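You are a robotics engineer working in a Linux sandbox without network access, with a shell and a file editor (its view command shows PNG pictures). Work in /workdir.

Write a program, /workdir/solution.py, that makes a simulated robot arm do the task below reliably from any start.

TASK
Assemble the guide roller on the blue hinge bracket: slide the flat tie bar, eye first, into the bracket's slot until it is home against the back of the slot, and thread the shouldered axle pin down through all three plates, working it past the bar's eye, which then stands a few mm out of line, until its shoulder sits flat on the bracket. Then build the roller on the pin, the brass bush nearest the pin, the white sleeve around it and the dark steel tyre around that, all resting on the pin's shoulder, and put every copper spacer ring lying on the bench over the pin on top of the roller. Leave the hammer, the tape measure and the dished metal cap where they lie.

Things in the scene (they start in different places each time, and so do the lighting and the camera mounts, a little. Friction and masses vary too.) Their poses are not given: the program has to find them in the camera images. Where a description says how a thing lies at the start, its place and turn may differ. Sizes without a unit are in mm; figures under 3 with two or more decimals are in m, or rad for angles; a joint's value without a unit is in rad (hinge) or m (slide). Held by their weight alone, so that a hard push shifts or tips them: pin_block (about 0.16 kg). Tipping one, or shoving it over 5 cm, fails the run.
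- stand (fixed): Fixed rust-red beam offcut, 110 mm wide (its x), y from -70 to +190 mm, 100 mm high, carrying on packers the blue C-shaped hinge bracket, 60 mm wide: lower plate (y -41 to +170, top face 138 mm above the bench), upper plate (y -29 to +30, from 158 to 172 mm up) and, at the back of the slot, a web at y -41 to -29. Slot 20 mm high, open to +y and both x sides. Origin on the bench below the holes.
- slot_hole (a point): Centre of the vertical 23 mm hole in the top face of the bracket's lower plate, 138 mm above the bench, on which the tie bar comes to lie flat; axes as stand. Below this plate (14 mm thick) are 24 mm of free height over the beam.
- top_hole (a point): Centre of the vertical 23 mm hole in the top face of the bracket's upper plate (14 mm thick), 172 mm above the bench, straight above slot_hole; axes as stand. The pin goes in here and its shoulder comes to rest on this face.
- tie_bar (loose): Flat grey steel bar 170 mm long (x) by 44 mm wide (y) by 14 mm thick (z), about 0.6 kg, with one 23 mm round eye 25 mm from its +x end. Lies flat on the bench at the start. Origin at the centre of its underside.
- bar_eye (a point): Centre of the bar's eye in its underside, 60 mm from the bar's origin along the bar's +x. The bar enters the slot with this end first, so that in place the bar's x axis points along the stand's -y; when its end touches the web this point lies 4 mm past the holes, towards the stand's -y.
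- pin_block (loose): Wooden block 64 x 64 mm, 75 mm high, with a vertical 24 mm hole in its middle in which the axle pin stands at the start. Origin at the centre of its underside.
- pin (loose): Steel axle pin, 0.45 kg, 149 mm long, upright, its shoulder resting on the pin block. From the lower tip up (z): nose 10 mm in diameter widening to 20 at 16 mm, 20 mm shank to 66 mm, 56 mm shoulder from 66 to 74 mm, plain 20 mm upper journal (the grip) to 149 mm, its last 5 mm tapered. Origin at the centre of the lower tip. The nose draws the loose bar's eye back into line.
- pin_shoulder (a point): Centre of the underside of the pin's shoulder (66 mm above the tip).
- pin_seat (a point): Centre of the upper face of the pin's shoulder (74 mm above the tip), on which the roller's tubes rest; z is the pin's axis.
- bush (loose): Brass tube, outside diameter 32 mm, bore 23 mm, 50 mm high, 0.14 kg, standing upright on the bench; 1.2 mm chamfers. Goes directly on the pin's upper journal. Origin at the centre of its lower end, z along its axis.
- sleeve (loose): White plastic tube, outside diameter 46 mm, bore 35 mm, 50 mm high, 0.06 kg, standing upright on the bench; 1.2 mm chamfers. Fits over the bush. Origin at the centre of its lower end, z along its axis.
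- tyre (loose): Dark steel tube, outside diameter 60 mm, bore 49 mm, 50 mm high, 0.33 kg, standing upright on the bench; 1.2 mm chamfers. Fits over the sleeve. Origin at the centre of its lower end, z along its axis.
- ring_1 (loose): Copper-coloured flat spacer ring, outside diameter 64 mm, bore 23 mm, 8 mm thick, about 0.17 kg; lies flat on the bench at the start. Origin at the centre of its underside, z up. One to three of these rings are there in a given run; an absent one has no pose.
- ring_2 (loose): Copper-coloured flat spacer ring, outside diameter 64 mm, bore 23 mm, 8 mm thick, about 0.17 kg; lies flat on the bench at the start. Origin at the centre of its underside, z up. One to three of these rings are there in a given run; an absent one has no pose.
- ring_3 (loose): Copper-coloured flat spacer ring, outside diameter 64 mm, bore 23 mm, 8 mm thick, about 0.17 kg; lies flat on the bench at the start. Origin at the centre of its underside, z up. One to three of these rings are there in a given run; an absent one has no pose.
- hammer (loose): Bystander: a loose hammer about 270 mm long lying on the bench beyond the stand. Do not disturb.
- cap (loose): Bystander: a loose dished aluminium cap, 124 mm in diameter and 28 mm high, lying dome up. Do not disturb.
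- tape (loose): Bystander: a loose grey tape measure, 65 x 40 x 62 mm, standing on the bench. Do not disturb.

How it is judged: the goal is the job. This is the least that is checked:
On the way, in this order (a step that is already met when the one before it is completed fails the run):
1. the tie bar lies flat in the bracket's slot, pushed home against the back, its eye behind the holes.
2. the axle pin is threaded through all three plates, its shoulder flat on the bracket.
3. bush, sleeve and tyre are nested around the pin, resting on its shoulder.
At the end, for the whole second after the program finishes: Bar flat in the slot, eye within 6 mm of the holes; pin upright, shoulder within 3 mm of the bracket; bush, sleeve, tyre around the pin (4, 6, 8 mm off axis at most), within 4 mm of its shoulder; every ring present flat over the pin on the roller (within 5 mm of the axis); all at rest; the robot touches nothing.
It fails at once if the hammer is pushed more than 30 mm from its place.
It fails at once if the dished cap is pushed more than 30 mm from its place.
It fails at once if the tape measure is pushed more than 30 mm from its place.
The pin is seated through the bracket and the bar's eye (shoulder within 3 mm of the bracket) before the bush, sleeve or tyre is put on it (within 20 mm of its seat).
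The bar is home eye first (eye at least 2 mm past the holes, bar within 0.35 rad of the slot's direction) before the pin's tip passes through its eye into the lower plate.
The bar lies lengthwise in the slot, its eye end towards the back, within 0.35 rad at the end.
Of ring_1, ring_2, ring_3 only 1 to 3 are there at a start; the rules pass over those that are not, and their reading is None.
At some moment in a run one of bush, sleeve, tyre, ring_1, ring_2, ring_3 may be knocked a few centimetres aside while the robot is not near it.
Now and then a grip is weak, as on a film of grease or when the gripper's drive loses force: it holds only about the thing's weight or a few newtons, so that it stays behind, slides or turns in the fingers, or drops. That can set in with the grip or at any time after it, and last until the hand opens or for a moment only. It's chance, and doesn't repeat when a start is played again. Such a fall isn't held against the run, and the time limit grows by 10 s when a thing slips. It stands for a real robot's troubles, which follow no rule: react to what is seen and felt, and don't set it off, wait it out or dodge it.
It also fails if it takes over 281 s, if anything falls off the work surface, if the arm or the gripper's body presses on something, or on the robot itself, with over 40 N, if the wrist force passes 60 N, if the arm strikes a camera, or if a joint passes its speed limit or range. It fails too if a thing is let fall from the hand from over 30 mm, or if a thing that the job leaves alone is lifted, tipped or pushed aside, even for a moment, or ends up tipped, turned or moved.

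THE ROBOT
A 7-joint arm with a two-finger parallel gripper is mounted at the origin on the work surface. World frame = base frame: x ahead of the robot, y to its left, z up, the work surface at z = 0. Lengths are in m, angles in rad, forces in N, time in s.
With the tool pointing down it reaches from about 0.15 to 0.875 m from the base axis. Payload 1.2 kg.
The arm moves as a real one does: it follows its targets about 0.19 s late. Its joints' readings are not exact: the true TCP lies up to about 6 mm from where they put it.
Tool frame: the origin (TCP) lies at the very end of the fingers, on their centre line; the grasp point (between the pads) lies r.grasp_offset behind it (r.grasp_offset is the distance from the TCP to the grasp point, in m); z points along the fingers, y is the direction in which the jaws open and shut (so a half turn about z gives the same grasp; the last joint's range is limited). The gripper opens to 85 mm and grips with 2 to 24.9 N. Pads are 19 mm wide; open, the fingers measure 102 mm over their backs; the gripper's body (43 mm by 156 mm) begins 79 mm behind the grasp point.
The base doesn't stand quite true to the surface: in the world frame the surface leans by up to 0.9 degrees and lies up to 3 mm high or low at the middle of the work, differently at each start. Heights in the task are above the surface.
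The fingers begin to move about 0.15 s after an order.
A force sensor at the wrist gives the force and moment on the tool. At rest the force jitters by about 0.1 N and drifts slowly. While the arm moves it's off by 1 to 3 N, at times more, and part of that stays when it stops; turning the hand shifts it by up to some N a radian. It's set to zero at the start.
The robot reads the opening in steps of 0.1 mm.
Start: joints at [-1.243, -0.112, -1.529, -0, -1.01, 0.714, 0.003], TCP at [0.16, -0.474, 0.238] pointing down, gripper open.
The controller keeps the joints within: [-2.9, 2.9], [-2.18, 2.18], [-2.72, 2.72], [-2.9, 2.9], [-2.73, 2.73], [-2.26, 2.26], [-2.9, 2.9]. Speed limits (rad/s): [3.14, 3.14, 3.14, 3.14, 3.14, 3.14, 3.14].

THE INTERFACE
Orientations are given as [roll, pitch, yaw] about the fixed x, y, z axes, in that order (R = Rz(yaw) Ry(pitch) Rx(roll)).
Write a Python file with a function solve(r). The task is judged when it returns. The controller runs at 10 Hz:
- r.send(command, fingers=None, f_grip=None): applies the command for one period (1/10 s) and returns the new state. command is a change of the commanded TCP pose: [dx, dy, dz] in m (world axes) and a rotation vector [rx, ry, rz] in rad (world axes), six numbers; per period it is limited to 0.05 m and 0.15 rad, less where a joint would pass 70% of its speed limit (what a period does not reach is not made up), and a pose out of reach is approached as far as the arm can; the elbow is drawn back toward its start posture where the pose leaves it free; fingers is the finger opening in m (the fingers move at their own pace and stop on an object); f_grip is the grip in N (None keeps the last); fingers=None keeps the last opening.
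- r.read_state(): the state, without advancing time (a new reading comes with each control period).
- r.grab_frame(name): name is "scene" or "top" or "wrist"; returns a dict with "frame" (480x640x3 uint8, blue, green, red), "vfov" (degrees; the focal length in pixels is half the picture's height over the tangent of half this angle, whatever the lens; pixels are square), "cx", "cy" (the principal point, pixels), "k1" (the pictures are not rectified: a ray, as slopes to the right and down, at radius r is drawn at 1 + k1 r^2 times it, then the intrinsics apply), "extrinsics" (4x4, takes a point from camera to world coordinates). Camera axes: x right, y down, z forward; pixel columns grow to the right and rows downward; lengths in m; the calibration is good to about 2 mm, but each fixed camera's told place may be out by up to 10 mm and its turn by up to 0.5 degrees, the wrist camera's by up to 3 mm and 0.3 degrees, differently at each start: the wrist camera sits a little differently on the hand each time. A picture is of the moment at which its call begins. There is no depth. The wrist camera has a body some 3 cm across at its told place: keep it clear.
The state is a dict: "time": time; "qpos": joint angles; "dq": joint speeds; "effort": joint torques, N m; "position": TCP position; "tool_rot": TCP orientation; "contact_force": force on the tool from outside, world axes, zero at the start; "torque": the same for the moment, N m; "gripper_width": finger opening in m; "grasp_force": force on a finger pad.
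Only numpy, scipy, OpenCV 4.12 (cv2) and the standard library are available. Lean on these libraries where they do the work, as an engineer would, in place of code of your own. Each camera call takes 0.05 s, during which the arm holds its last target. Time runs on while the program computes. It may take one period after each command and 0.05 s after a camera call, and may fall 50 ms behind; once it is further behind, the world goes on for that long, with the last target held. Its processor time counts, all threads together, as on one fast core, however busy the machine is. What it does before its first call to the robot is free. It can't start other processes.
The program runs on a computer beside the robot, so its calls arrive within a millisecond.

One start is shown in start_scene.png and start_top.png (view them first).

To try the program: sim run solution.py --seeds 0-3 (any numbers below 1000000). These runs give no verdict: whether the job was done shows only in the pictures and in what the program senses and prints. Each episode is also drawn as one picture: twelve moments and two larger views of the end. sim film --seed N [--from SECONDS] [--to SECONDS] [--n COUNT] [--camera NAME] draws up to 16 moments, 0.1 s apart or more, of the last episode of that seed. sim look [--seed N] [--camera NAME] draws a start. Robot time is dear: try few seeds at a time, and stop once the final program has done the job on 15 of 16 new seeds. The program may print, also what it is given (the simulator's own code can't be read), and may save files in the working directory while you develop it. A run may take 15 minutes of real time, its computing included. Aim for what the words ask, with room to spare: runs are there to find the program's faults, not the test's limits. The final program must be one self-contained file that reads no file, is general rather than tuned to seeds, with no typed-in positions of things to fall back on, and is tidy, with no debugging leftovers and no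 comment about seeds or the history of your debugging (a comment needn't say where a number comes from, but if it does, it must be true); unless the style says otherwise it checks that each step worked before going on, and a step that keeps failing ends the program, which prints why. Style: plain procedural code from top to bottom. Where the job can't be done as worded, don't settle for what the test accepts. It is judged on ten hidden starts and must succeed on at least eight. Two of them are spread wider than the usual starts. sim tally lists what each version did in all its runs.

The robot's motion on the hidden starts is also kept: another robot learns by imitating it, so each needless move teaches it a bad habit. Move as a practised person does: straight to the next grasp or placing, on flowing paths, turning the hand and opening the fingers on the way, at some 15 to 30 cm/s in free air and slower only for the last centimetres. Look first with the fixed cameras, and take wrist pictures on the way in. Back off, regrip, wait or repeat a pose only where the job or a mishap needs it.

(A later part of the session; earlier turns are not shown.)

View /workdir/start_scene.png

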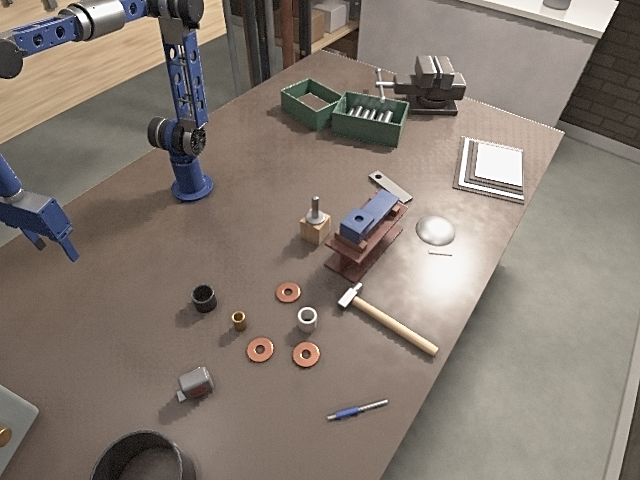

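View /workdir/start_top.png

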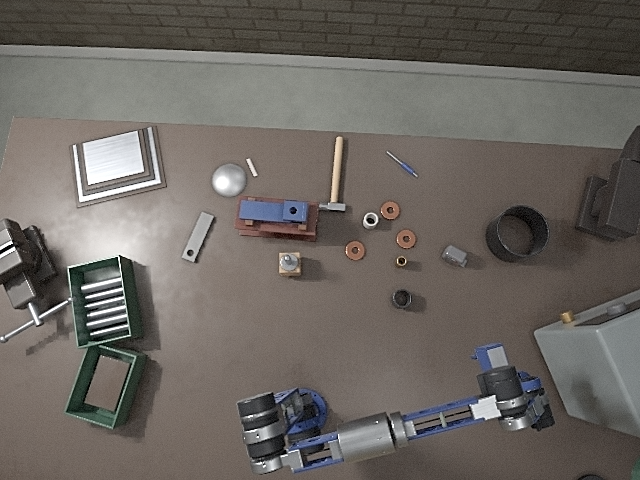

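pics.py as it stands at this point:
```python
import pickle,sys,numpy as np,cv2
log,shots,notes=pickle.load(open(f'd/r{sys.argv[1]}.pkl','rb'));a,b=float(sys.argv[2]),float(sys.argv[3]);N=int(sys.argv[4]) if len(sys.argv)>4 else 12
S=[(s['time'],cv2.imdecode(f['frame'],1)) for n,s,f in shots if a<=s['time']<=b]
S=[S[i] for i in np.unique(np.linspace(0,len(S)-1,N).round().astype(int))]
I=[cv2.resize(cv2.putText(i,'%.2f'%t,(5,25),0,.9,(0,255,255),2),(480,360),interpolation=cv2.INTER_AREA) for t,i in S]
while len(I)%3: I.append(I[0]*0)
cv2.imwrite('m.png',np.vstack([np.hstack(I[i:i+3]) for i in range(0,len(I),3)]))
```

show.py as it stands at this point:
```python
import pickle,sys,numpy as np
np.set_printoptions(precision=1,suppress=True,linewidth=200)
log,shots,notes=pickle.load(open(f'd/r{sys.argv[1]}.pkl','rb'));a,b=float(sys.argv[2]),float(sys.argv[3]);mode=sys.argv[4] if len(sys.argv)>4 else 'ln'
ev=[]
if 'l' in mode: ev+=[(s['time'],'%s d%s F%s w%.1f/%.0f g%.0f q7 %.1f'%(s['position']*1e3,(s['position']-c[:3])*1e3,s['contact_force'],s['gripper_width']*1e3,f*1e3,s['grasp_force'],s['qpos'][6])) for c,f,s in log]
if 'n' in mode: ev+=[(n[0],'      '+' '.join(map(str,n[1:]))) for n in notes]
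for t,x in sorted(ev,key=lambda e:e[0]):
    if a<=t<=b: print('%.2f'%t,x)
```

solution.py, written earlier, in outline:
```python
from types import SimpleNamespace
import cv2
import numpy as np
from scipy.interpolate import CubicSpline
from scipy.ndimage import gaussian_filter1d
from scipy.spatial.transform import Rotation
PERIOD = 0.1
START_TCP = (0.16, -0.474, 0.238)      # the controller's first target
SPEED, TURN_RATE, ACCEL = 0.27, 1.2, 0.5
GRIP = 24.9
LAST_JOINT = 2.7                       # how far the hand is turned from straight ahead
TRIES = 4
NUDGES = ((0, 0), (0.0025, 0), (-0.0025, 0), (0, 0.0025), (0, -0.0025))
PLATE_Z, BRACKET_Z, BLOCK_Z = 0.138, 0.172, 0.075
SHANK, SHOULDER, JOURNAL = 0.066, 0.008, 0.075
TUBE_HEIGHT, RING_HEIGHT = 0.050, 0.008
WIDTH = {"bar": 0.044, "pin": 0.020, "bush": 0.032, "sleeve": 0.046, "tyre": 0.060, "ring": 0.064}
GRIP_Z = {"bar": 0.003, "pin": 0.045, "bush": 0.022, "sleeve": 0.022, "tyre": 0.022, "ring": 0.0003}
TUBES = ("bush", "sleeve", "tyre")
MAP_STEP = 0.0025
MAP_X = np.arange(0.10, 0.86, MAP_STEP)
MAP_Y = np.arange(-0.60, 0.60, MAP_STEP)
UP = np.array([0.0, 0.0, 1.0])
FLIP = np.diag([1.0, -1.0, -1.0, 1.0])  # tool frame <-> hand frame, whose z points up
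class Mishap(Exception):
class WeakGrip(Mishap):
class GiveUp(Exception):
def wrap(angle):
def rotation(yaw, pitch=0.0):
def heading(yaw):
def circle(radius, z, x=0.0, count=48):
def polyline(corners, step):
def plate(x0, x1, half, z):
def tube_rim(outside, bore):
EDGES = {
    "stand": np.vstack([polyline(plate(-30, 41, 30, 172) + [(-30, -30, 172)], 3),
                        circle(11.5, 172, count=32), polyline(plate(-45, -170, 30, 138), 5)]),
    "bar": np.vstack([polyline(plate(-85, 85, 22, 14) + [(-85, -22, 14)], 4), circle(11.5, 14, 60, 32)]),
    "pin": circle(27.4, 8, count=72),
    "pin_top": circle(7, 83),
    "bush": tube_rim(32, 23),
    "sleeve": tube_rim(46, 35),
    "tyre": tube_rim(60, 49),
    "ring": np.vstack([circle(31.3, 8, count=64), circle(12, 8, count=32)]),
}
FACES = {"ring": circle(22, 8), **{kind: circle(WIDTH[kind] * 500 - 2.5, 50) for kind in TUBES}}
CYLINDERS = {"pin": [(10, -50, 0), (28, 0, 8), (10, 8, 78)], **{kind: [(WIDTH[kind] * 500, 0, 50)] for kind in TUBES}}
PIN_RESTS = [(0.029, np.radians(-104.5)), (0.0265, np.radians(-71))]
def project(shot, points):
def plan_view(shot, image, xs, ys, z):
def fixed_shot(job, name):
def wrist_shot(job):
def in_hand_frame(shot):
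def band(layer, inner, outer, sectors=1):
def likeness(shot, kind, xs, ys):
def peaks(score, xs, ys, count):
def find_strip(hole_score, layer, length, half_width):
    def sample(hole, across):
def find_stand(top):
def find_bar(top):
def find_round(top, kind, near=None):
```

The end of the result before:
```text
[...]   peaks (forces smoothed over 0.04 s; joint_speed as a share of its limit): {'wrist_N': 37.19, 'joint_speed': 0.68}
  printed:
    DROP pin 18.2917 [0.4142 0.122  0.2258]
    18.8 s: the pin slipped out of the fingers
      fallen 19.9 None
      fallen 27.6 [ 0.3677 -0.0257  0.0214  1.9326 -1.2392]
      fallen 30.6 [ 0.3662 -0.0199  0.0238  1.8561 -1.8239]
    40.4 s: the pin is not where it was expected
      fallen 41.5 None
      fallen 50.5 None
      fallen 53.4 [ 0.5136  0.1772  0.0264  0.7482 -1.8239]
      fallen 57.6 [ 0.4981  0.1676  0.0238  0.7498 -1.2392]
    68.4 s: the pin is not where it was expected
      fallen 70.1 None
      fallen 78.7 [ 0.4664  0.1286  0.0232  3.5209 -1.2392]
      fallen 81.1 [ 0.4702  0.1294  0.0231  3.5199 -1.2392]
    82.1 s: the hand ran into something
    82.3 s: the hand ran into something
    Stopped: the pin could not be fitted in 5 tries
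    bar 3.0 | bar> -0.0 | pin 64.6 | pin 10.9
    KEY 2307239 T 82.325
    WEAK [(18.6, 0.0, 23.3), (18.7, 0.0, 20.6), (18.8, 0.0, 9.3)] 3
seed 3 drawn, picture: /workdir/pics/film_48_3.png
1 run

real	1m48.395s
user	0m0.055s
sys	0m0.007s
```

```bash
cd /workdir; sim film --seed 3 --from 27 --to 41 --n 16 --camera scene; python3 pics.py 3 19.5 82 30; python3 show.py 3 30 38.5 l | awk 'NR%2'; python3 - <<'E'
import pickle,numpy as np,cv2
log,shots,notes=pickle.load(open('d/r3.pkl','rb'))
S=[(s['time'],cv2.imdecode(f['frame'],1)) for n,s,f in shots if s['time']>19 and n=='wrist']
I=[cv2.putText(i,'%.2f'%t,(5,25),0,.9,(0,255,255),2) for t,i in [min(S,key=lambda x:abs(x[0]-t)) for t in (19.5,26.8,30.4,52.5,57.4,80.9)]]
cv2.imwrite('m.png',np.vstack([np.hstack(I[:3]),np.hstack(I[3:])]))
E
```

View /workdir/m.png

```text
picture: /workdir/pics/part_0_3.png
30.02 [375.5 -55.  114.4] d[-1.5 -4.7  8.2] F[0.  0.  0.2] w52.0/52 g0 q7 0.8
30.22 [377.  -55.5 104.7] d[-0.  -5.1  1.6] F[-0.2 -0.  -0.4] w52.0/52 g0 q7 0.7
30.42 [377.4 -52.7 103.1] d[ 0.4 -2.3  0.1] F[ 0.3 -0.3 -0.4] w52.0/52 g0 q7 0.7
30.67 [377.2 -49.5 103.5] d[0.3 0.7 2. ] F[ 0.1 -0.1 -0.1] w52.0/52 g0 q7 0.7
30.87 [378.4 -49.5 102.6] d[ 2.4 -0.5 11.3] F[0.4 0.2 0.3] w52.0/52 g0 q7 0.7
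31.07 [376.7 -48.7  88.9] d[ 2.5 -2.2 24.9] F[ 0.5 -0.   0.2] w52.0/52 g0 q7 0.7
31.27 [374.2 -46.7  60.9] d[ 0.3 -0.7 25.9] F[-0.1  0.5 -0.4] w52.0/52 g0 q7 0.7
31.47 [373.5 -46.1  33.9] d[-0.4 -0.1 18. ] F[ 0.1  0.4 -0.8] w52.0/52 g0 q7 0.7
31.67 [373.3 -46.4  16. ] d[-0.5 -0.4  8.9] F[ 0.2  0.3 -0.2] w52.0/52 g0 q7 0.7
31.87 [373.5 -46.3   8.2] d[-0.4 -0.3  2.3] F[ 0.1  0.  -0.5] w52.0/0 g0 q7 0.7
32.07 [373.6 -46.1   6.7] d[-0.3 -0.1  0.8] F[ 0.3  0.4 -0.4] w37.9/0 g0 q7 0.7
32.27 [373.6 -45.8   6.6] d[-0.3  0.2  0.6] F[0.2 0.1 0.1] w19.3/0 g25 q7 0.7
32.47 [373.6 -45.8   6.6] d[-0.2  0.2 -1. ] F[-0.2  0.   0.5] w19.3/0 g25 q7 0.7
32.67 [373.4 -45.7   6.8] d[ -0.5   0.3 -11.1] F[ 0.8 -0.1 -2.6] w19.3/0 g25 q7 0.7
32.87 [370.1 -44.3  18.9] d[ -3.7   1.7 -27.3] F[-0.7  0.1 -5.7] w19.3/0 g25 q7 0.7
33.07 [372.6 -45.2  52. ] d[ -1.3   0.8 -42.1] F[ 0.1  0.  -4.8] w19.3/0 g25 q7 0.7
33.27 [373.8 -45.8 101.1] d[ -0.    0.2 -46.6] F[ 0.2  0.  -4.5] w19.3/0 g25 q7 0.8
33.47 [373.7 -45.9 153.1] d[ -0.1   0.1 -40.6] F[ 0.3 -0.4 -4.1] w19.3/0 g25 q7 0.8
33.67 [373.2 -45.8 198. ] d[ -0.8  -0.4 -30.8] F[ 0.9  0.4 -5.1] w19.3/0 g25 q7 0.8
33.87 [373.4 -47.4 228.9] d[ -3.2 -12.6 -12.1] F[-1.  -2.2 -4.6] w19.3/0 g25 q7 0.8
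34.07 [371.9 -32.6 240. ] d[ -8.8 -15.5  -1.3] F[ 0.1  0.2 -4.9] w19.3/0 g25 q7 0.8
34.27 [377.  -15.3 244.2] d[ -7.9 -15.9   2.9] F[ 0.2 -0.2 -4.8] w19.3/0 g25 q7 0.8
34.47 [379.8   6.1 244. ] d[ -9.3 -12.2   2.7] F[ 0.   0.2 -4.5] w19.3/0 g25 q7 0.8
34.67 [382.1  23.6 243. ] d[-11.3 -12.3   1.6] F[ 0.8  0.5 -4.6] w19.3/0 g25 q7 0.8
34.87 [383.7  39.3 241.4] d[-13.9 -14.3   0.1] F[ 0.   0.1 -4.6] w19.3/0 g25 q7 0.9
35.07 [387.1  54.5 239.8] d[-14.8 -16.9  -1.5] F[-0.6  0.5 -4.7] w19.3/0 g25 q7 0.9
35.27 [391.7  69.4 238.3] d[-14.3 -19.6  -3. ] F[-0.4  0.2 -5.1] w19.3/0 g25 q7 0.9
35.47 [397.3  85.  237.6] d[-12.9 -21.7  -3.8] F[ 0.1  0.3 -5.1] w19.3/0 g25 q7 0.9
35.67 [403.5 101.4 236.7] d[-10.9 -22.9  -3.8] F[ 0.8 -0.3 -4.4] w19.3/0 g25 q7 0.9
35.87 [411.2 116.5 231.8] d[ -5.1 -15.7   7.6] F[-0.6  0.7 -4.7] w19.3/0 g25 q7 0.8
36.07 [419.2 114.3 214.9] d[  2.8 -18.2  15.3] F[ 0.  -1.2 -5. ] w19.3/0 g25 q7 1.1
36.27 [422.6 116.7 206.6] d[  6.2 -15.8  22.1] F[ 0.1  0.4 -4.8] w19.3/0 g25 q7 1.3
36.47 [426.8 116.9 202.6] d[ 10.4 -15.6  23.3] F[-0.3 -0.1 -4.8] w19.3/0 g25 q7 1.2
36.67 [428.3 117.4 199.4] d[ 12.  -15.1  20. ] F[-0.3  0.5 -4.6] w19.3/0 g25 q7 1.2
36.87 [428.4 118.8 199.1] d[ 12.  -13.6  24.3] F[-0.4 -0.2 -4.5] w19.3/0 g25 q7 1.2
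37.07 [429.  120.5 193.5] d[ 12.6 -11.9  33.7] F[ 0.  -0.6 -4.1] w19.3/0 g25 q7 1.1
37.27 [427.2 113.8 169.6] d[ 10.8 -18.6  25.8] F[ 0.4  0.6 -5.7] w19.3/0 g25 q7 0.8
37.47 [430.1 113.2 165.9] d[ 13.7 -19.3  32.1] F[-0.7 -1.8  5.4] w19.3/0 g25 q7 0.5
37.67 [427.8 110.1 166.5] d[ 11.5 -22.4  -0.4] F[-0.3 -0.3 -5.1] w19.3/36 g25 q7 0.4
37.87 [429.9 115.2 189.4] d[ 13.6 -17.3  22.5] F[-0.3  0.2 -0.1] w32.6/36 g0 q7 0.4
38.07 [428.4 115.7 189.3] d[ 16.7 -15.3  20.9] F[ 0.3  0.1 -0.2] w35.9/36 g0 q7 0.4
38.27 [422.3 112.3 190.9] d[ 27.1 -13.4  16.8] F[ 0.1  0.  -0.4] w36.0/36 g0 q7 0.4
38.47 [406.4 105.3 198. ] d[ 24.8 -16.1   9. ] F[-0.2 -0.4 -0.4] w36.0/36 g0 q7 0.4
```

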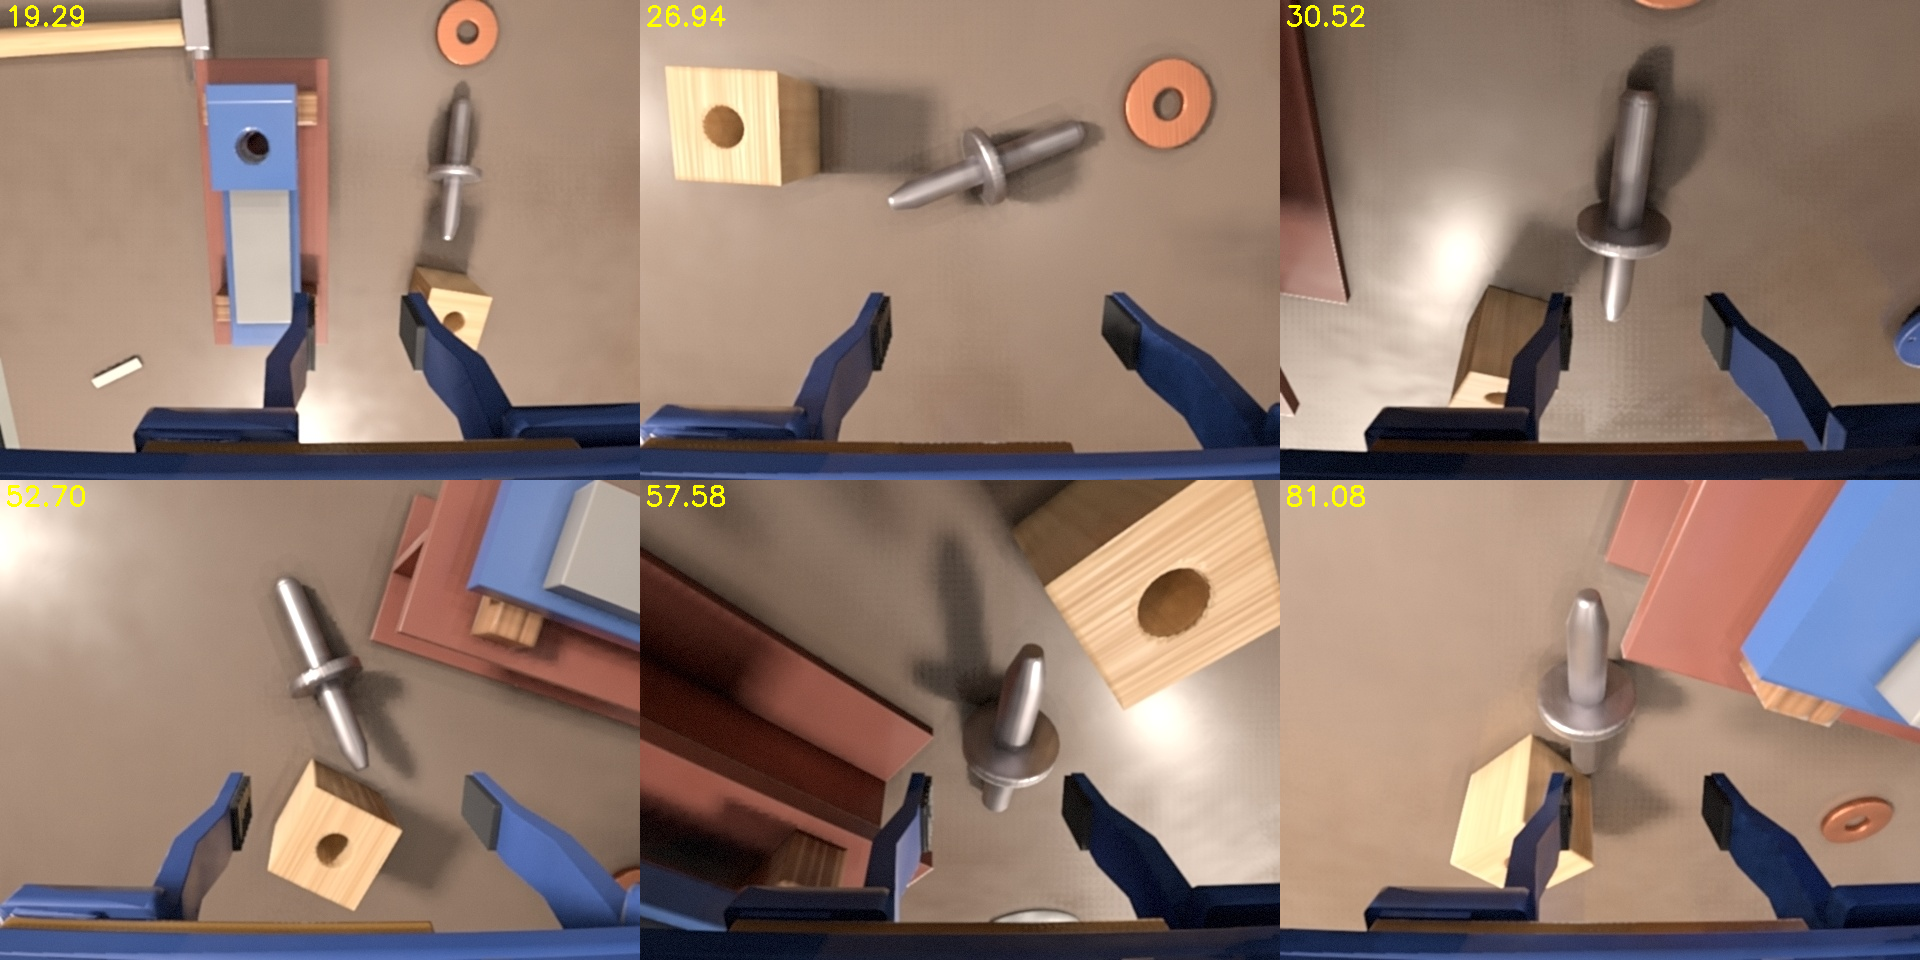

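```bash
cd /workdir; cat > kin.py <<'E'
import pickle,numpy as np
from scipy.spatial.transform import Rotation as Rot
from scipy.optimize import least_squares
np.set_printoptions(precision=3,suppress=True,linewidth=200)
log=pickle.load(open('d/r3.pkl','rb'))[0]
for c,f,s in log:
    if (35<s['time']<38 or 62<s['time']<65) and round(s['time']*10)%3==0: print('%.1f'%s['time'],s['qpos'],s['tool_rot'])
S=[s for c,f,s in log][::4]
Q=np.array([s['qpos'] for s in S]);P=np.array([s['position'] for s in S]);R=Rot.from_euler('xyz',[s['tool_rot'] for s in S])
def fk(x,Q):
    W=x[:21].reshape(7,3);W=W/np.linalg.norm(W,axis=1)[:,None];C=x[21:42].reshape(7,3)
    p=np.tile(x[42:45],(len(Q),1));r=Rot.from_rotvec(np.tile(x[45:48],(len(Q),1)))
    for j in range(6,-1,-1):
        g=Rot.from_rotvec(Q[:,j:j+1]*W[j]);p=g.apply(p-C[j])+C[j];r=g*r
    return p,r
def res(x):
    p,r=fk(x,Q);return np.r_[(p-P).ravel(),.3*(r*R.inv()).as_rotvec().ravel(),1e-4*x[21:42]]
rng=np.random.default_rng(0)
for k in range(30):
    x=np.r_[0,0,1,0,1,0,0,-1,0,0,0,1,0,1,0,0,1,0,0,0,1,np.zeros(21),0,0,1,0,0,0].astype(float)
    x[:21]*=np.repeat([1,*rng.choice([-1,1],6)],3);x+=rng.normal(0,.1,48);x[45:]=rng.normal(0,1,3)
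    o=least_squares(res,x,max_nfev=40)
    if o.cost<1e-4: break
x=o.x;print(k,o.cost);W=x[:21].reshape(7,3);print(np.c_[W/np.linalg.norm(W,axis=1)[:,None],x[21:42].reshape(7,3)],x[42:]);np.save('kin.npy',x)
E
python3 kin.py
```

View /workdir/pics/part_0_3.png

```text
35.1 [ 0.545 -0.734 -2.033 -0.37  -1.129  0.431  0.887] [-3.137  0.461  2.751]
35.4 [ 0.82  -0.997 -2.271 -0.594 -1.13   0.301  0.928] [-3.141  0.731  2.985]
35.7 [ 1.024 -1.356 -2.538 -0.779 -1.171  0.14   0.891] [ 3.128  1.001 -3.072]
36.0 [ 1.108 -1.487 -2.698 -0.918 -1.442 -0.323  0.937] [ 3.099  1.205 -2.95 ]
36.3 [ 1.155 -1.188 -2.712 -1.109 -1.722 -0.763  1.268] [ 3.098  1.226 -2.925]
36.6 [ 1.081 -1.182 -2.716 -1.082 -1.663 -0.78   1.224] [ 3.121  1.225 -2.893]
36.9 [ 1.066 -1.201 -2.717 -1.06  -1.629 -0.76   1.188] [ 3.124  1.226 -2.881]
37.2 [ 0.915 -1.273 -2.717 -0.884 -1.474 -0.688  0.971] [ 3.121  1.207 -2.875]
37.5 [ 0.579 -1.319 -2.713 -0.479 -1.287 -0.672  0.505] [-3.134  1.203 -2.843]
37.8 [ 0.512 -1.251 -2.647 -0.383 -1.325 -0.727  0.408] [ 3.139  1.191 -2.86 ]
62.1 [ 0.431 -0.219 -1.557 -0.178 -1.067  0.732  1.442] [-3.127  0.173  2.092]
62.4 [ 0.565 -0.343 -1.686 -0.317 -1.07   0.647  1.229] [-3.122  0.321  2.421]
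62.7 [ 0.666 -0.533 -1.861 -0.416 -1.071  0.513  1.018] [-3.129  0.472  2.739]
63.0 [ 0.673 -0.777 -2.047 -0.421 -1.074  0.338  0.715] [-3.126  0.62   3.073]
63.3 [ 0.422 -0.989 -2.188 -0.16  -1.091  0.123  0.209] [-3.131  0.745 -2.927]
63.6 [ 0.302 -1.055 -2.297 -0.042 -1.087  0.032  0.034] [-3.119  0.782 -2.861]
63.9 [ 0.301 -1.07  -2.364 -0.041 -1.067 -0.008  0.031] [-3.117  0.79  -2.856]
64.2 [ 0.304 -1.075 -2.382 -0.044 -1.059 -0.017  0.031] [-3.113  0.793 -2.851]
64.5 [ 0.305 -1.079 -2.399 -0.045 -1.053 -0.025  0.032] [-3.112  0.794 -2.85 ]
64.8 [ 0.305 -1.087 -2.446 -0.047 -1.042 -0.051  0.035] [-3.112  0.793 -2.85 ]
0 2.506341831141247e-08
[[-0.     0.     1.    -0.    -0.    -0.026]
 [ 0.     1.    -0.     0.    -0.06   0.207]
 [-0.    -1.     0.     0.    -0.157  0.574]
 [-0.     0.     1.    -0.     0.002  0.042]
 [-0.    -1.     0.    -0.     0.365  1.032]
 [ 0.     1.    -0.    -0.     0.233  1.166]
 [-0.     0.     1.    -0.    -0.002  1.413]] [-0.    -0.002  1.467 -0.     0.    -0.   ]
```

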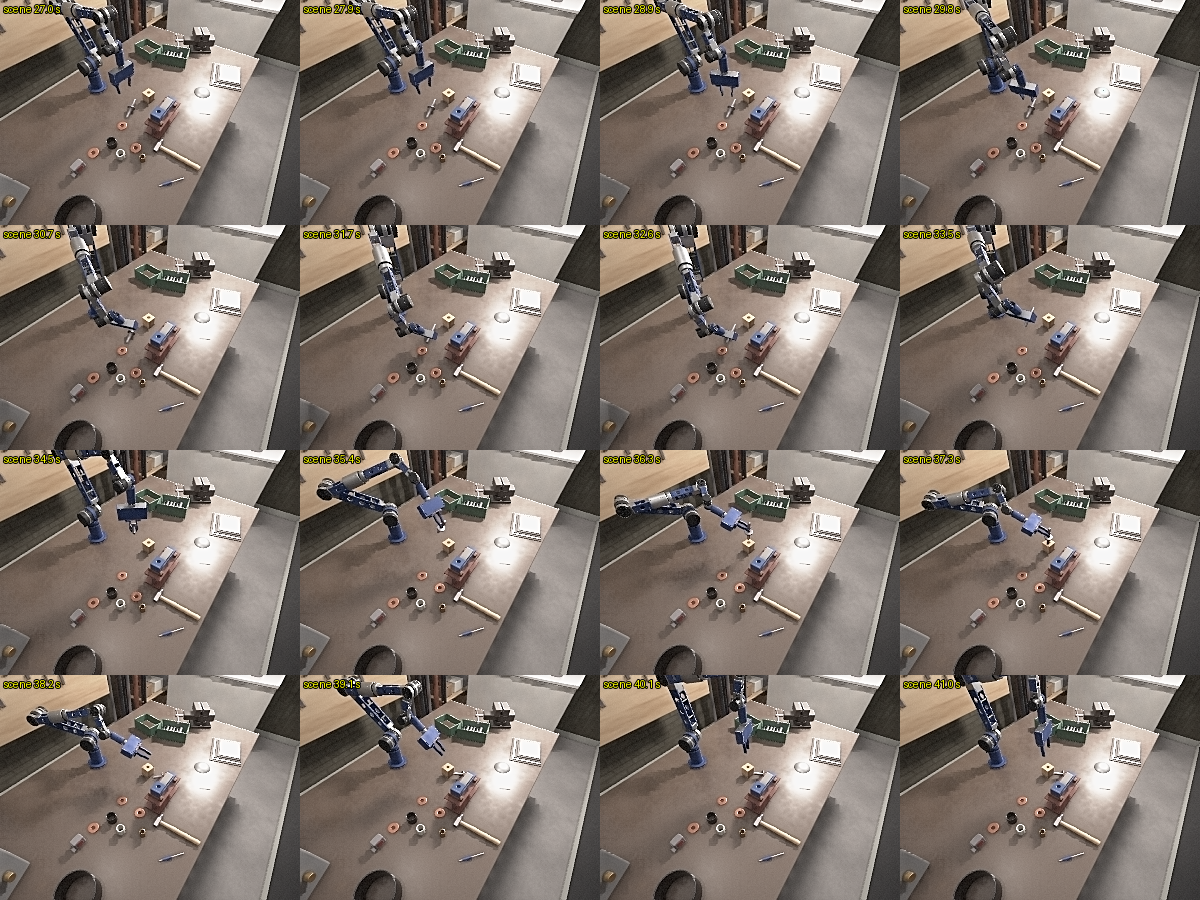

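```bash
cd /workdir; cat > ik.py <<'E'
import numpy as np
from scipy.spatial.transform import Rotation as Rot
from solution import rotation,FLIP
W=np.array([[0,0,1],[0,1,0],[0,-1,0],[0,0,1],[0,-1,0],[0,1,0],[0,0,1.]]);C=np.array([[0,0,z] for z in(0,.207,.574,.6,1.032,1.166,1.2)])
q0=np.array([-1.243,-.112,-1.529,0,-1.01,.714,.003]);L=np.array([2.9,2.18,2.72,2.9,2.73,2.26,2.9])
def fk(q):
    R=np.eye(3);t=np.zeros(3);A=[];O=[]
    for w,c,a in zip(W,C,q):
        A.append(R@w);O.append(R@c+t);g=Rot.from_rotvec(w*a).as_matrix();t=t+R@(c-g@c);R=R@g
    p=R@[0,0,1.467]+t;A=np.array(A);O=np.array(O)
    return p,R,np.r_[np.cross(A,p-O).T,A.T],O
def go(q,p,R,n=6):
    for _ in range(n):
        pp,RR,J,O=fk(q);e=np.r_[p-pp,Rot.from_matrix(R@RR.T).as_rotvec()];Ji=J.T@np.linalg.inv(J@J.T+1e-4*np.eye(6))
        q=np.clip(q+np.clip(Ji@e+(np.eye(7)-Ji@J)@(q0-q)*np.r_[0,np.ones(6)]*.02,-.3,.3),-L,L)
    return q,np.linalg.norm(e[:3]),O
np.set_printoptions(precision=2,suppress=True,linewidth=200)
for pitch,z in((1.28,.115),(1.02,.025),(-.55,.01)):
  for r in(.38,.48,.6,.68):
    for tw in(0,.6,.9,1.2,1.5,2,2.7):
        q=q0.copy();q[0]=0;p=np.array([r,0,.24]);q,_,_=go(q,p,rotation(np.pi)@FLIP[:3,:3],30);m=9
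        for s in np.linspace(0,1,20): q,e,O=go(q,p,rotation(np.pi+tw*s,pitch*s)@FLIP[:3,:3]);m=min(m,(L-abs(q))[:6].min())
        for zz in np.linspace(.24,z,8): q,e,O=go(q,[r,0,zz],rotation(np.pi+tw,pitch)@FLIP[:3,:3]);m=min(m,(L-abs(q))[:6].min())
        print(pitch,r,tw,'err %.0f margin %.2f'%(e*1e3,m),q,'rw %.2f'%np.hypot(*O[5,:2]))
E
python3 ik.py
```

```text
1.28 0.38 0 err 131 margin 0.00 [-0.   -1.78 -2.72  0.   -1.83 -1.08 -0.  ] rw 0.06
1.28 0.38 0.6 err 26 margin 0.00 [-1.39 -0.74 -2.72  1.11 -1.17  0.62 -2.15] rw 0.23
1.28 0.38 0.9 err 0 margin 0.22 [-1.17 -0.31 -2.5   1.03 -1.    0.78 -2.32] rw 0.30
1.28 0.38 1.2 err 0 margin 0.46 [-1.01 -0.01 -2.23  0.93 -1.04  0.82 -2.41] rw 0.38
1.28 0.38 1.5 err 0 margin 0.57 [-0.86  0.2  -1.98  0.82 -1.09  0.89 -2.47] rw 0.46
1.28 0.38 2 err 0 margin 0.68 [-0.61  0.46 -1.62  0.64 -1.17  1.03 -2.57] rw 0.56
1.28 0.38 2.7 err 0 margin 0.76 [-0.25  0.66 -1.28  0.3  -1.22  1.23 -2.85] rw 0.65
1.28 0.48 0 err 61 margin 0.00 [-0.   -1.11 -2.72  0.   -0.98 -0.8  -0.  ] rw 0.20
1.28 0.48 0.6 err 0 margin 0.08 [-0.92 -0.45 -2.64  1.36 -0.81  0.55 -2.16] rw 0.29
1.28 0.48 0.9 err 0 margin 0.38 [-0.91 -0.08 -2.34  1.2  -0.91  0.65 -2.29] rw 0.38
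1.28 0.48 1.2 err 0 margin 0.61 [-0.83  0.17 -2.05  1.05 -1.    0.74 -2.34] rw 0.46
1.28 0.48 1.5 err 0 margin 0.72 [-0.73  0.38 -1.78  0.93 -1.06  0.85 -2.37] rw 0.54
1.28 0.48 2 err 0 margin 0.84 [-0.54  0.65 -1.36  0.74 -1.14  1.07 -2.45] rw 0.65
1.28 0.48 2.7 err 0 margin 0.77 [-0.23  0.89 -0.93  0.38 -1.18  1.38 -2.75] rw 0.75
1.28 0.6 0 err 0 margin 0.13 [-0.   -0.5  -2.59 -0.   -0.31 -0.55  0.  ] rw 0.31
1.28 0.6 0.6 err 0 margin 0.34 [-0.65 -0.08 -2.38  1.55 -0.74  0.4  -2.25] rw 0.40
1.28 0.6 0.9 err 0 margin 0.63 [-0.7   0.18 -2.09  1.33 -0.87  0.54 -2.25] rw 0.48
1.28 0.6 1.2 err 0 margin 0.85 [-0.68  0.4  -1.78  1.16 -0.96  0.68 -2.24] rw 0.56
1.28 0.6 1.5 err 0 margin 0.96 [-0.61  0.6  -1.48  1.03 -1.03  0.84 -2.24] rw 0.65
1.28 0.6 2 err 0 margin 1.00 [-0.47  0.9  -0.98  0.87 -1.07  1.17 -2.28] rw 0.77
1.28 0.6 2.7 err 0 margin 0.42 [-0.21  1.22 -0.41  0.56 -1.01  1.71 -2.55] rw 0.87
1.28 0.68 0 err 0 margin 0.34 [-0.   -0.19 -2.38 -0.   -0.22 -0.55  0.  ] rw 0.39
1.28 0.68 0.6 err 0 margin 0.54 [-0.54  0.12 -2.18  1.63 -0.72  0.34 -2.26] rw 0.47
1.28 0.68 0.9 err 0 margin 0.82 [-0.6   0.34 -1.9   1.38 -0.85  0.49 -2.2 ] rw 0.55
1.28 0.68 1.2 err 0 margin 1.03 [-0.6   0.55 -1.58  1.21 -0.94  0.66 -2.17] rw 0.64
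1.28 0.68 1.5 err 0 margin 1.14 [-0.55  0.76 -1.25  1.09 -0.99  0.87 -2.15] rw 0.72
1.28 0.68 2 err 0 margin 0.87 [-0.42  1.09 -0.69  0.97 -0.94  1.33 -2.14] rw 0.84
1.28 0.68 2.7 err 50 margin 0.00 [-0.16  1.52 -0.03  0.77 -0.34  2.26 -2.33] rw 0.95
1.02 0.38 0 err 134 margin 0.00 [-0.   -1.5  -2.72  0.   -1.56 -0.83 -0.  ] rw 0.11
1.02 0.38 0.6 err 37 margin 0.00 [-1.15 -0.74 -2.72  1.   -0.98  0.48 -2.06] rw 0.24
1.02 0.38 0.9 err 0 margin 0.20 [-1.02 -0.31 -2.52  0.93 -0.88  0.61 -2.29] rw 0.30
1.02 0.38 1.2 err 0 margin 0.45 [-0.91 -0.03 -2.27  0.82 -0.93  0.65 -2.4 ] rw 0.37
1.02 0.38 1.5 err 0 margin 0.66 [-0.78  0.17 -2.04  0.71 -0.98  0.72 -2.48] rw 0.44
1.02 0.38 2 err 0 margin 0.74 [-0.55  0.4  -1.72  0.52 -1.05  0.85 -2.62] rw 0.54
1.02 0.38 2.7 err 0 margin 0.81 [-0.22  0.59 -1.43  0.22 -1.09  1.03 -2.9 ] rw 0.62
1.02 0.48 0 err 42 margin 0.00 [-0.   -0.87 -2.72  0.   -0.71 -0.48 -0.  ] rw 0.23
1.02 0.48 0.6 err 0 margin 0.13 [-0.76 -0.36 -2.59  1.22 -0.7   0.39 -2.09] rw 0.30
1.02 0.48 0.9 err 0 margin 0.39 [-0.79 -0.06 -2.33  1.07 -0.81  0.49 -2.24] rw 0.38
1.02 0.48 1.2 err 0 margin 0.65 [-0.74  0.17 -2.07  0.92 -0.9   0.59 -2.32] rw 0.45
1.02 0.48 1.5 err 0 margin 0.82 [-0.65  0.35 -1.82  0.79 -0.96  0.7  -2.38] rw 0.53
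1.02 0.48 2 err 0 margin 0.91 [-0.48  0.6  -1.46  0.59 -1.04  0.9  -2.52] rw 0.63
1.02 0.48 2.7 err 0 margin 0.89 [-0.2   0.8  -1.11  0.26 -1.06  1.16 -2.85] rw 0.72
1.02 0.6 0 err 0 margin 0.24 [-0.   -0.29 -2.48 -0.   -0.35 -0.42  0.  ] rw 0.34
1.02 0.6 0.6 err 0 margin 0.41 [-0.55 -0.   -2.31  1.38 -0.65  0.26 -2.12] rw 0.41
1.02 0.6 0.9 err 0 margin 0.66 [-0.61  0.21 -2.06  1.16 -0.78  0.4  -2.17] rw 0.48
1.02 0.6 1.2 err 0 margin 0.93 [-0.6   0.4  -1.79  1.   -0.87  0.55 -2.21] rw 0.56
1.02 0.6 1.5 err 0 margin 1.06 [-0.54  0.58 -1.52  0.86 -0.94  0.71 -2.26] rw 0.64
1.02 0.6 2 err 0 margin 1.08 [-0.41  0.84 -1.09  0.67 -0.99  1.01 -2.39] rw 0.74
1.02 0.6 2.7 err 0 margin 0.60 [-0.17  1.09 -0.66  0.33 -0.92  1.45 -2.76] rw 0.84
1.02 0.68 0 err 0 margin 0.45 [-0.   -0.04 -2.27 -0.   -0.29 -0.41  0.  ] rw 0.42
1.02 0.68 0.6 err 0 margin 0.61 [-0.46  0.19 -2.11  1.42 -0.65  0.21 -2.09] rw 0.49
1.02 0.68 0.9 err 0 margin 0.87 [-0.52  0.37 -1.85  1.19 -0.77  0.37 -2.1 ] rw 0.56
1.02 0.68 1.2 err 0 margin 1.14 [-0.52  0.56 -1.58  1.02 -0.85  0.55 -2.13] rw 0.63
1.02 0.68 1.5 err 0 margin 1.24 [-0.49  0.74 -1.28  0.9  -0.9   0.75 -2.17] rw 0.71
1.02 0.68 2 err 0 margin 0.94 [-0.37  1.03 -0.8   0.73 -0.9   1.15 -2.28] rw 0.82
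1.02 0.68 2.7 err 0 margin 0.09 [-0.15  1.33 -0.31  0.4  -0.61  1.85 -2.67] rw 0.92
-0.55 0.38 0 err 0 margin 0.96 [-0.    0.23 -1.71 -0.   -1.01  0.74 -0.  ] rw 0.54
-0.55 0.38 0.6 err 0 margin 0.94 [ 0.22  0.18 -1.78 -0.2  -0.99  0.71 -0.36] rw 0.52
-0.55 0.38 0.9 err 0 margin 0.87 [ 0.32  0.12 -1.85 -0.29 -0.98  0.67 -0.53] rw 0.49
-0.55 0.38 1.2 err 0 margin 0.77 [ 0.41  0.03 -1.95 -0.38 -0.97  0.6  -0.71] rw 0.46
-0.55 0.38 1.5 err 0 margin 0.65 [ 0.5  -0.09 -2.07 -0.46 -0.96  0.53 -0.89] rw 0.42
-0.55 0.38 2 err 0 margin 0.43 [ 0.6  -0.33 -2.29 -0.56 -0.96  0.37 -1.23] rw 0.35
-0.55 0.38 2.7 err 0 margin 0.18 [ 0.5  -0.77 -2.54 -0.5  -1.03  0.05 -2.03] rw 0.25
-0.55 0.48 0 err 0 margin 1.11 [-0.    0.45 -1.43 -0.   -0.94  0.86 -0.  ] rw 0.64
-0.55 0.48 0.6 err 0 margin 1.15 [ 0.18  0.4  -1.51 -0.22 -0.92  0.82 -0.4 ] rw 0.62
-0.55 0.48 0.9 err 0 margin 1.12 [ 0.27  0.33 -1.6  -0.32 -0.9   0.76 -0.59] rw 0.59
-0.55 0.48 1.2 err 0 margin 1.00 [ 0.34  0.25 -1.72 -0.41 -0.88  0.68 -0.78] rw 0.56
-0.55 0.48 1.5 err 0 margin 0.87 [ 0.4   0.14 -1.85 -0.49 -0.86  0.58 -0.96] rw 0.52
-0.55 0.48 2 err 0 margin 0.63 [ 0.46 -0.08 -2.09 -0.59 -0.82  0.4  -1.31] rw 0.44
-0.55 0.48 2.7 err 0 margin 0.37 [ 0.33 -0.4  -2.35 -0.51 -0.78  0.07 -2.1 ] rw 0.34
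-0.55 0.6 0 err 0 margin 0.88 [-0.    0.72 -1.07 -0.   -0.82  1.08 -0.  ] rw 0.76
-0.55 0.6 0.6 err 0 margin 0.97 [ 0.15  0.66 -1.16 -0.24 -0.81  1.01 -0.45] rw 0.74
-0.55 0.6 0.9 err 0 margin 1.07 [ 0.22  0.59 -1.27 -0.34 -0.8   0.92 -0.65] rw 0.71
-0.55 0.6 1.2 err 0 margin 1.18 [ 0.28  0.5  -1.4  -0.43 -0.78  0.81 -0.85] rw 0.67
-0.55 0.6 1.5 err 0 margin 1.17 [ 0.32  0.4  -1.55 -0.51 -0.76  0.69 -1.05] rw 0.63
-0.55 0.6 2 err 0 margin 0.91 [ 0.35  0.2  -1.81 -0.6  -0.7   0.46 -1.4 ] rw 0.55
-0.55 0.6 2.7 err 0 margin 0.64 [ 0.23 -0.06 -2.08 -0.5  -0.62  0.12 -2.16] rw 0.46
-0.55 0.68 0 err 0 margin 0.62 [-0.    0.92 -0.79 -0.   -0.69  1.3  -0.  ] rw 0.84
-0.55 0.68 0.6 err 0 margin 0.75 [ 0.13  0.85 -0.9  -0.25 -0.69  1.19 -0.48] rw 0.81
-0.55 0.68 0.9 err 0 margin 0.89 [ 0.19  0.78 -1.01 -0.35 -0.7   1.08 -0.7 ] rw 0.79
-0.55 0.68 1.2 err 0 margin 1.02 [ 0.25  0.68 -1.16 -0.44 -0.69  0.94 -0.91] rw 0.75
-0.55 0.68 1.5 err 0 margin 1.09 [ 0.28  0.57 -1.32 -0.52 -0.68  0.79 -1.11] rw 0.71
-0.55 0.68 2 err 0 margin 1.12 [ 0.3   0.37 -1.6  -0.6  -0.63  0.53 -1.46] rw 0.63
-0.55 0.68 2.7 err 0 margin 0.84 [ 0.18  0.14 -1.88 -0.48 -0.54  0.18 -2.21] rw 0.54
```

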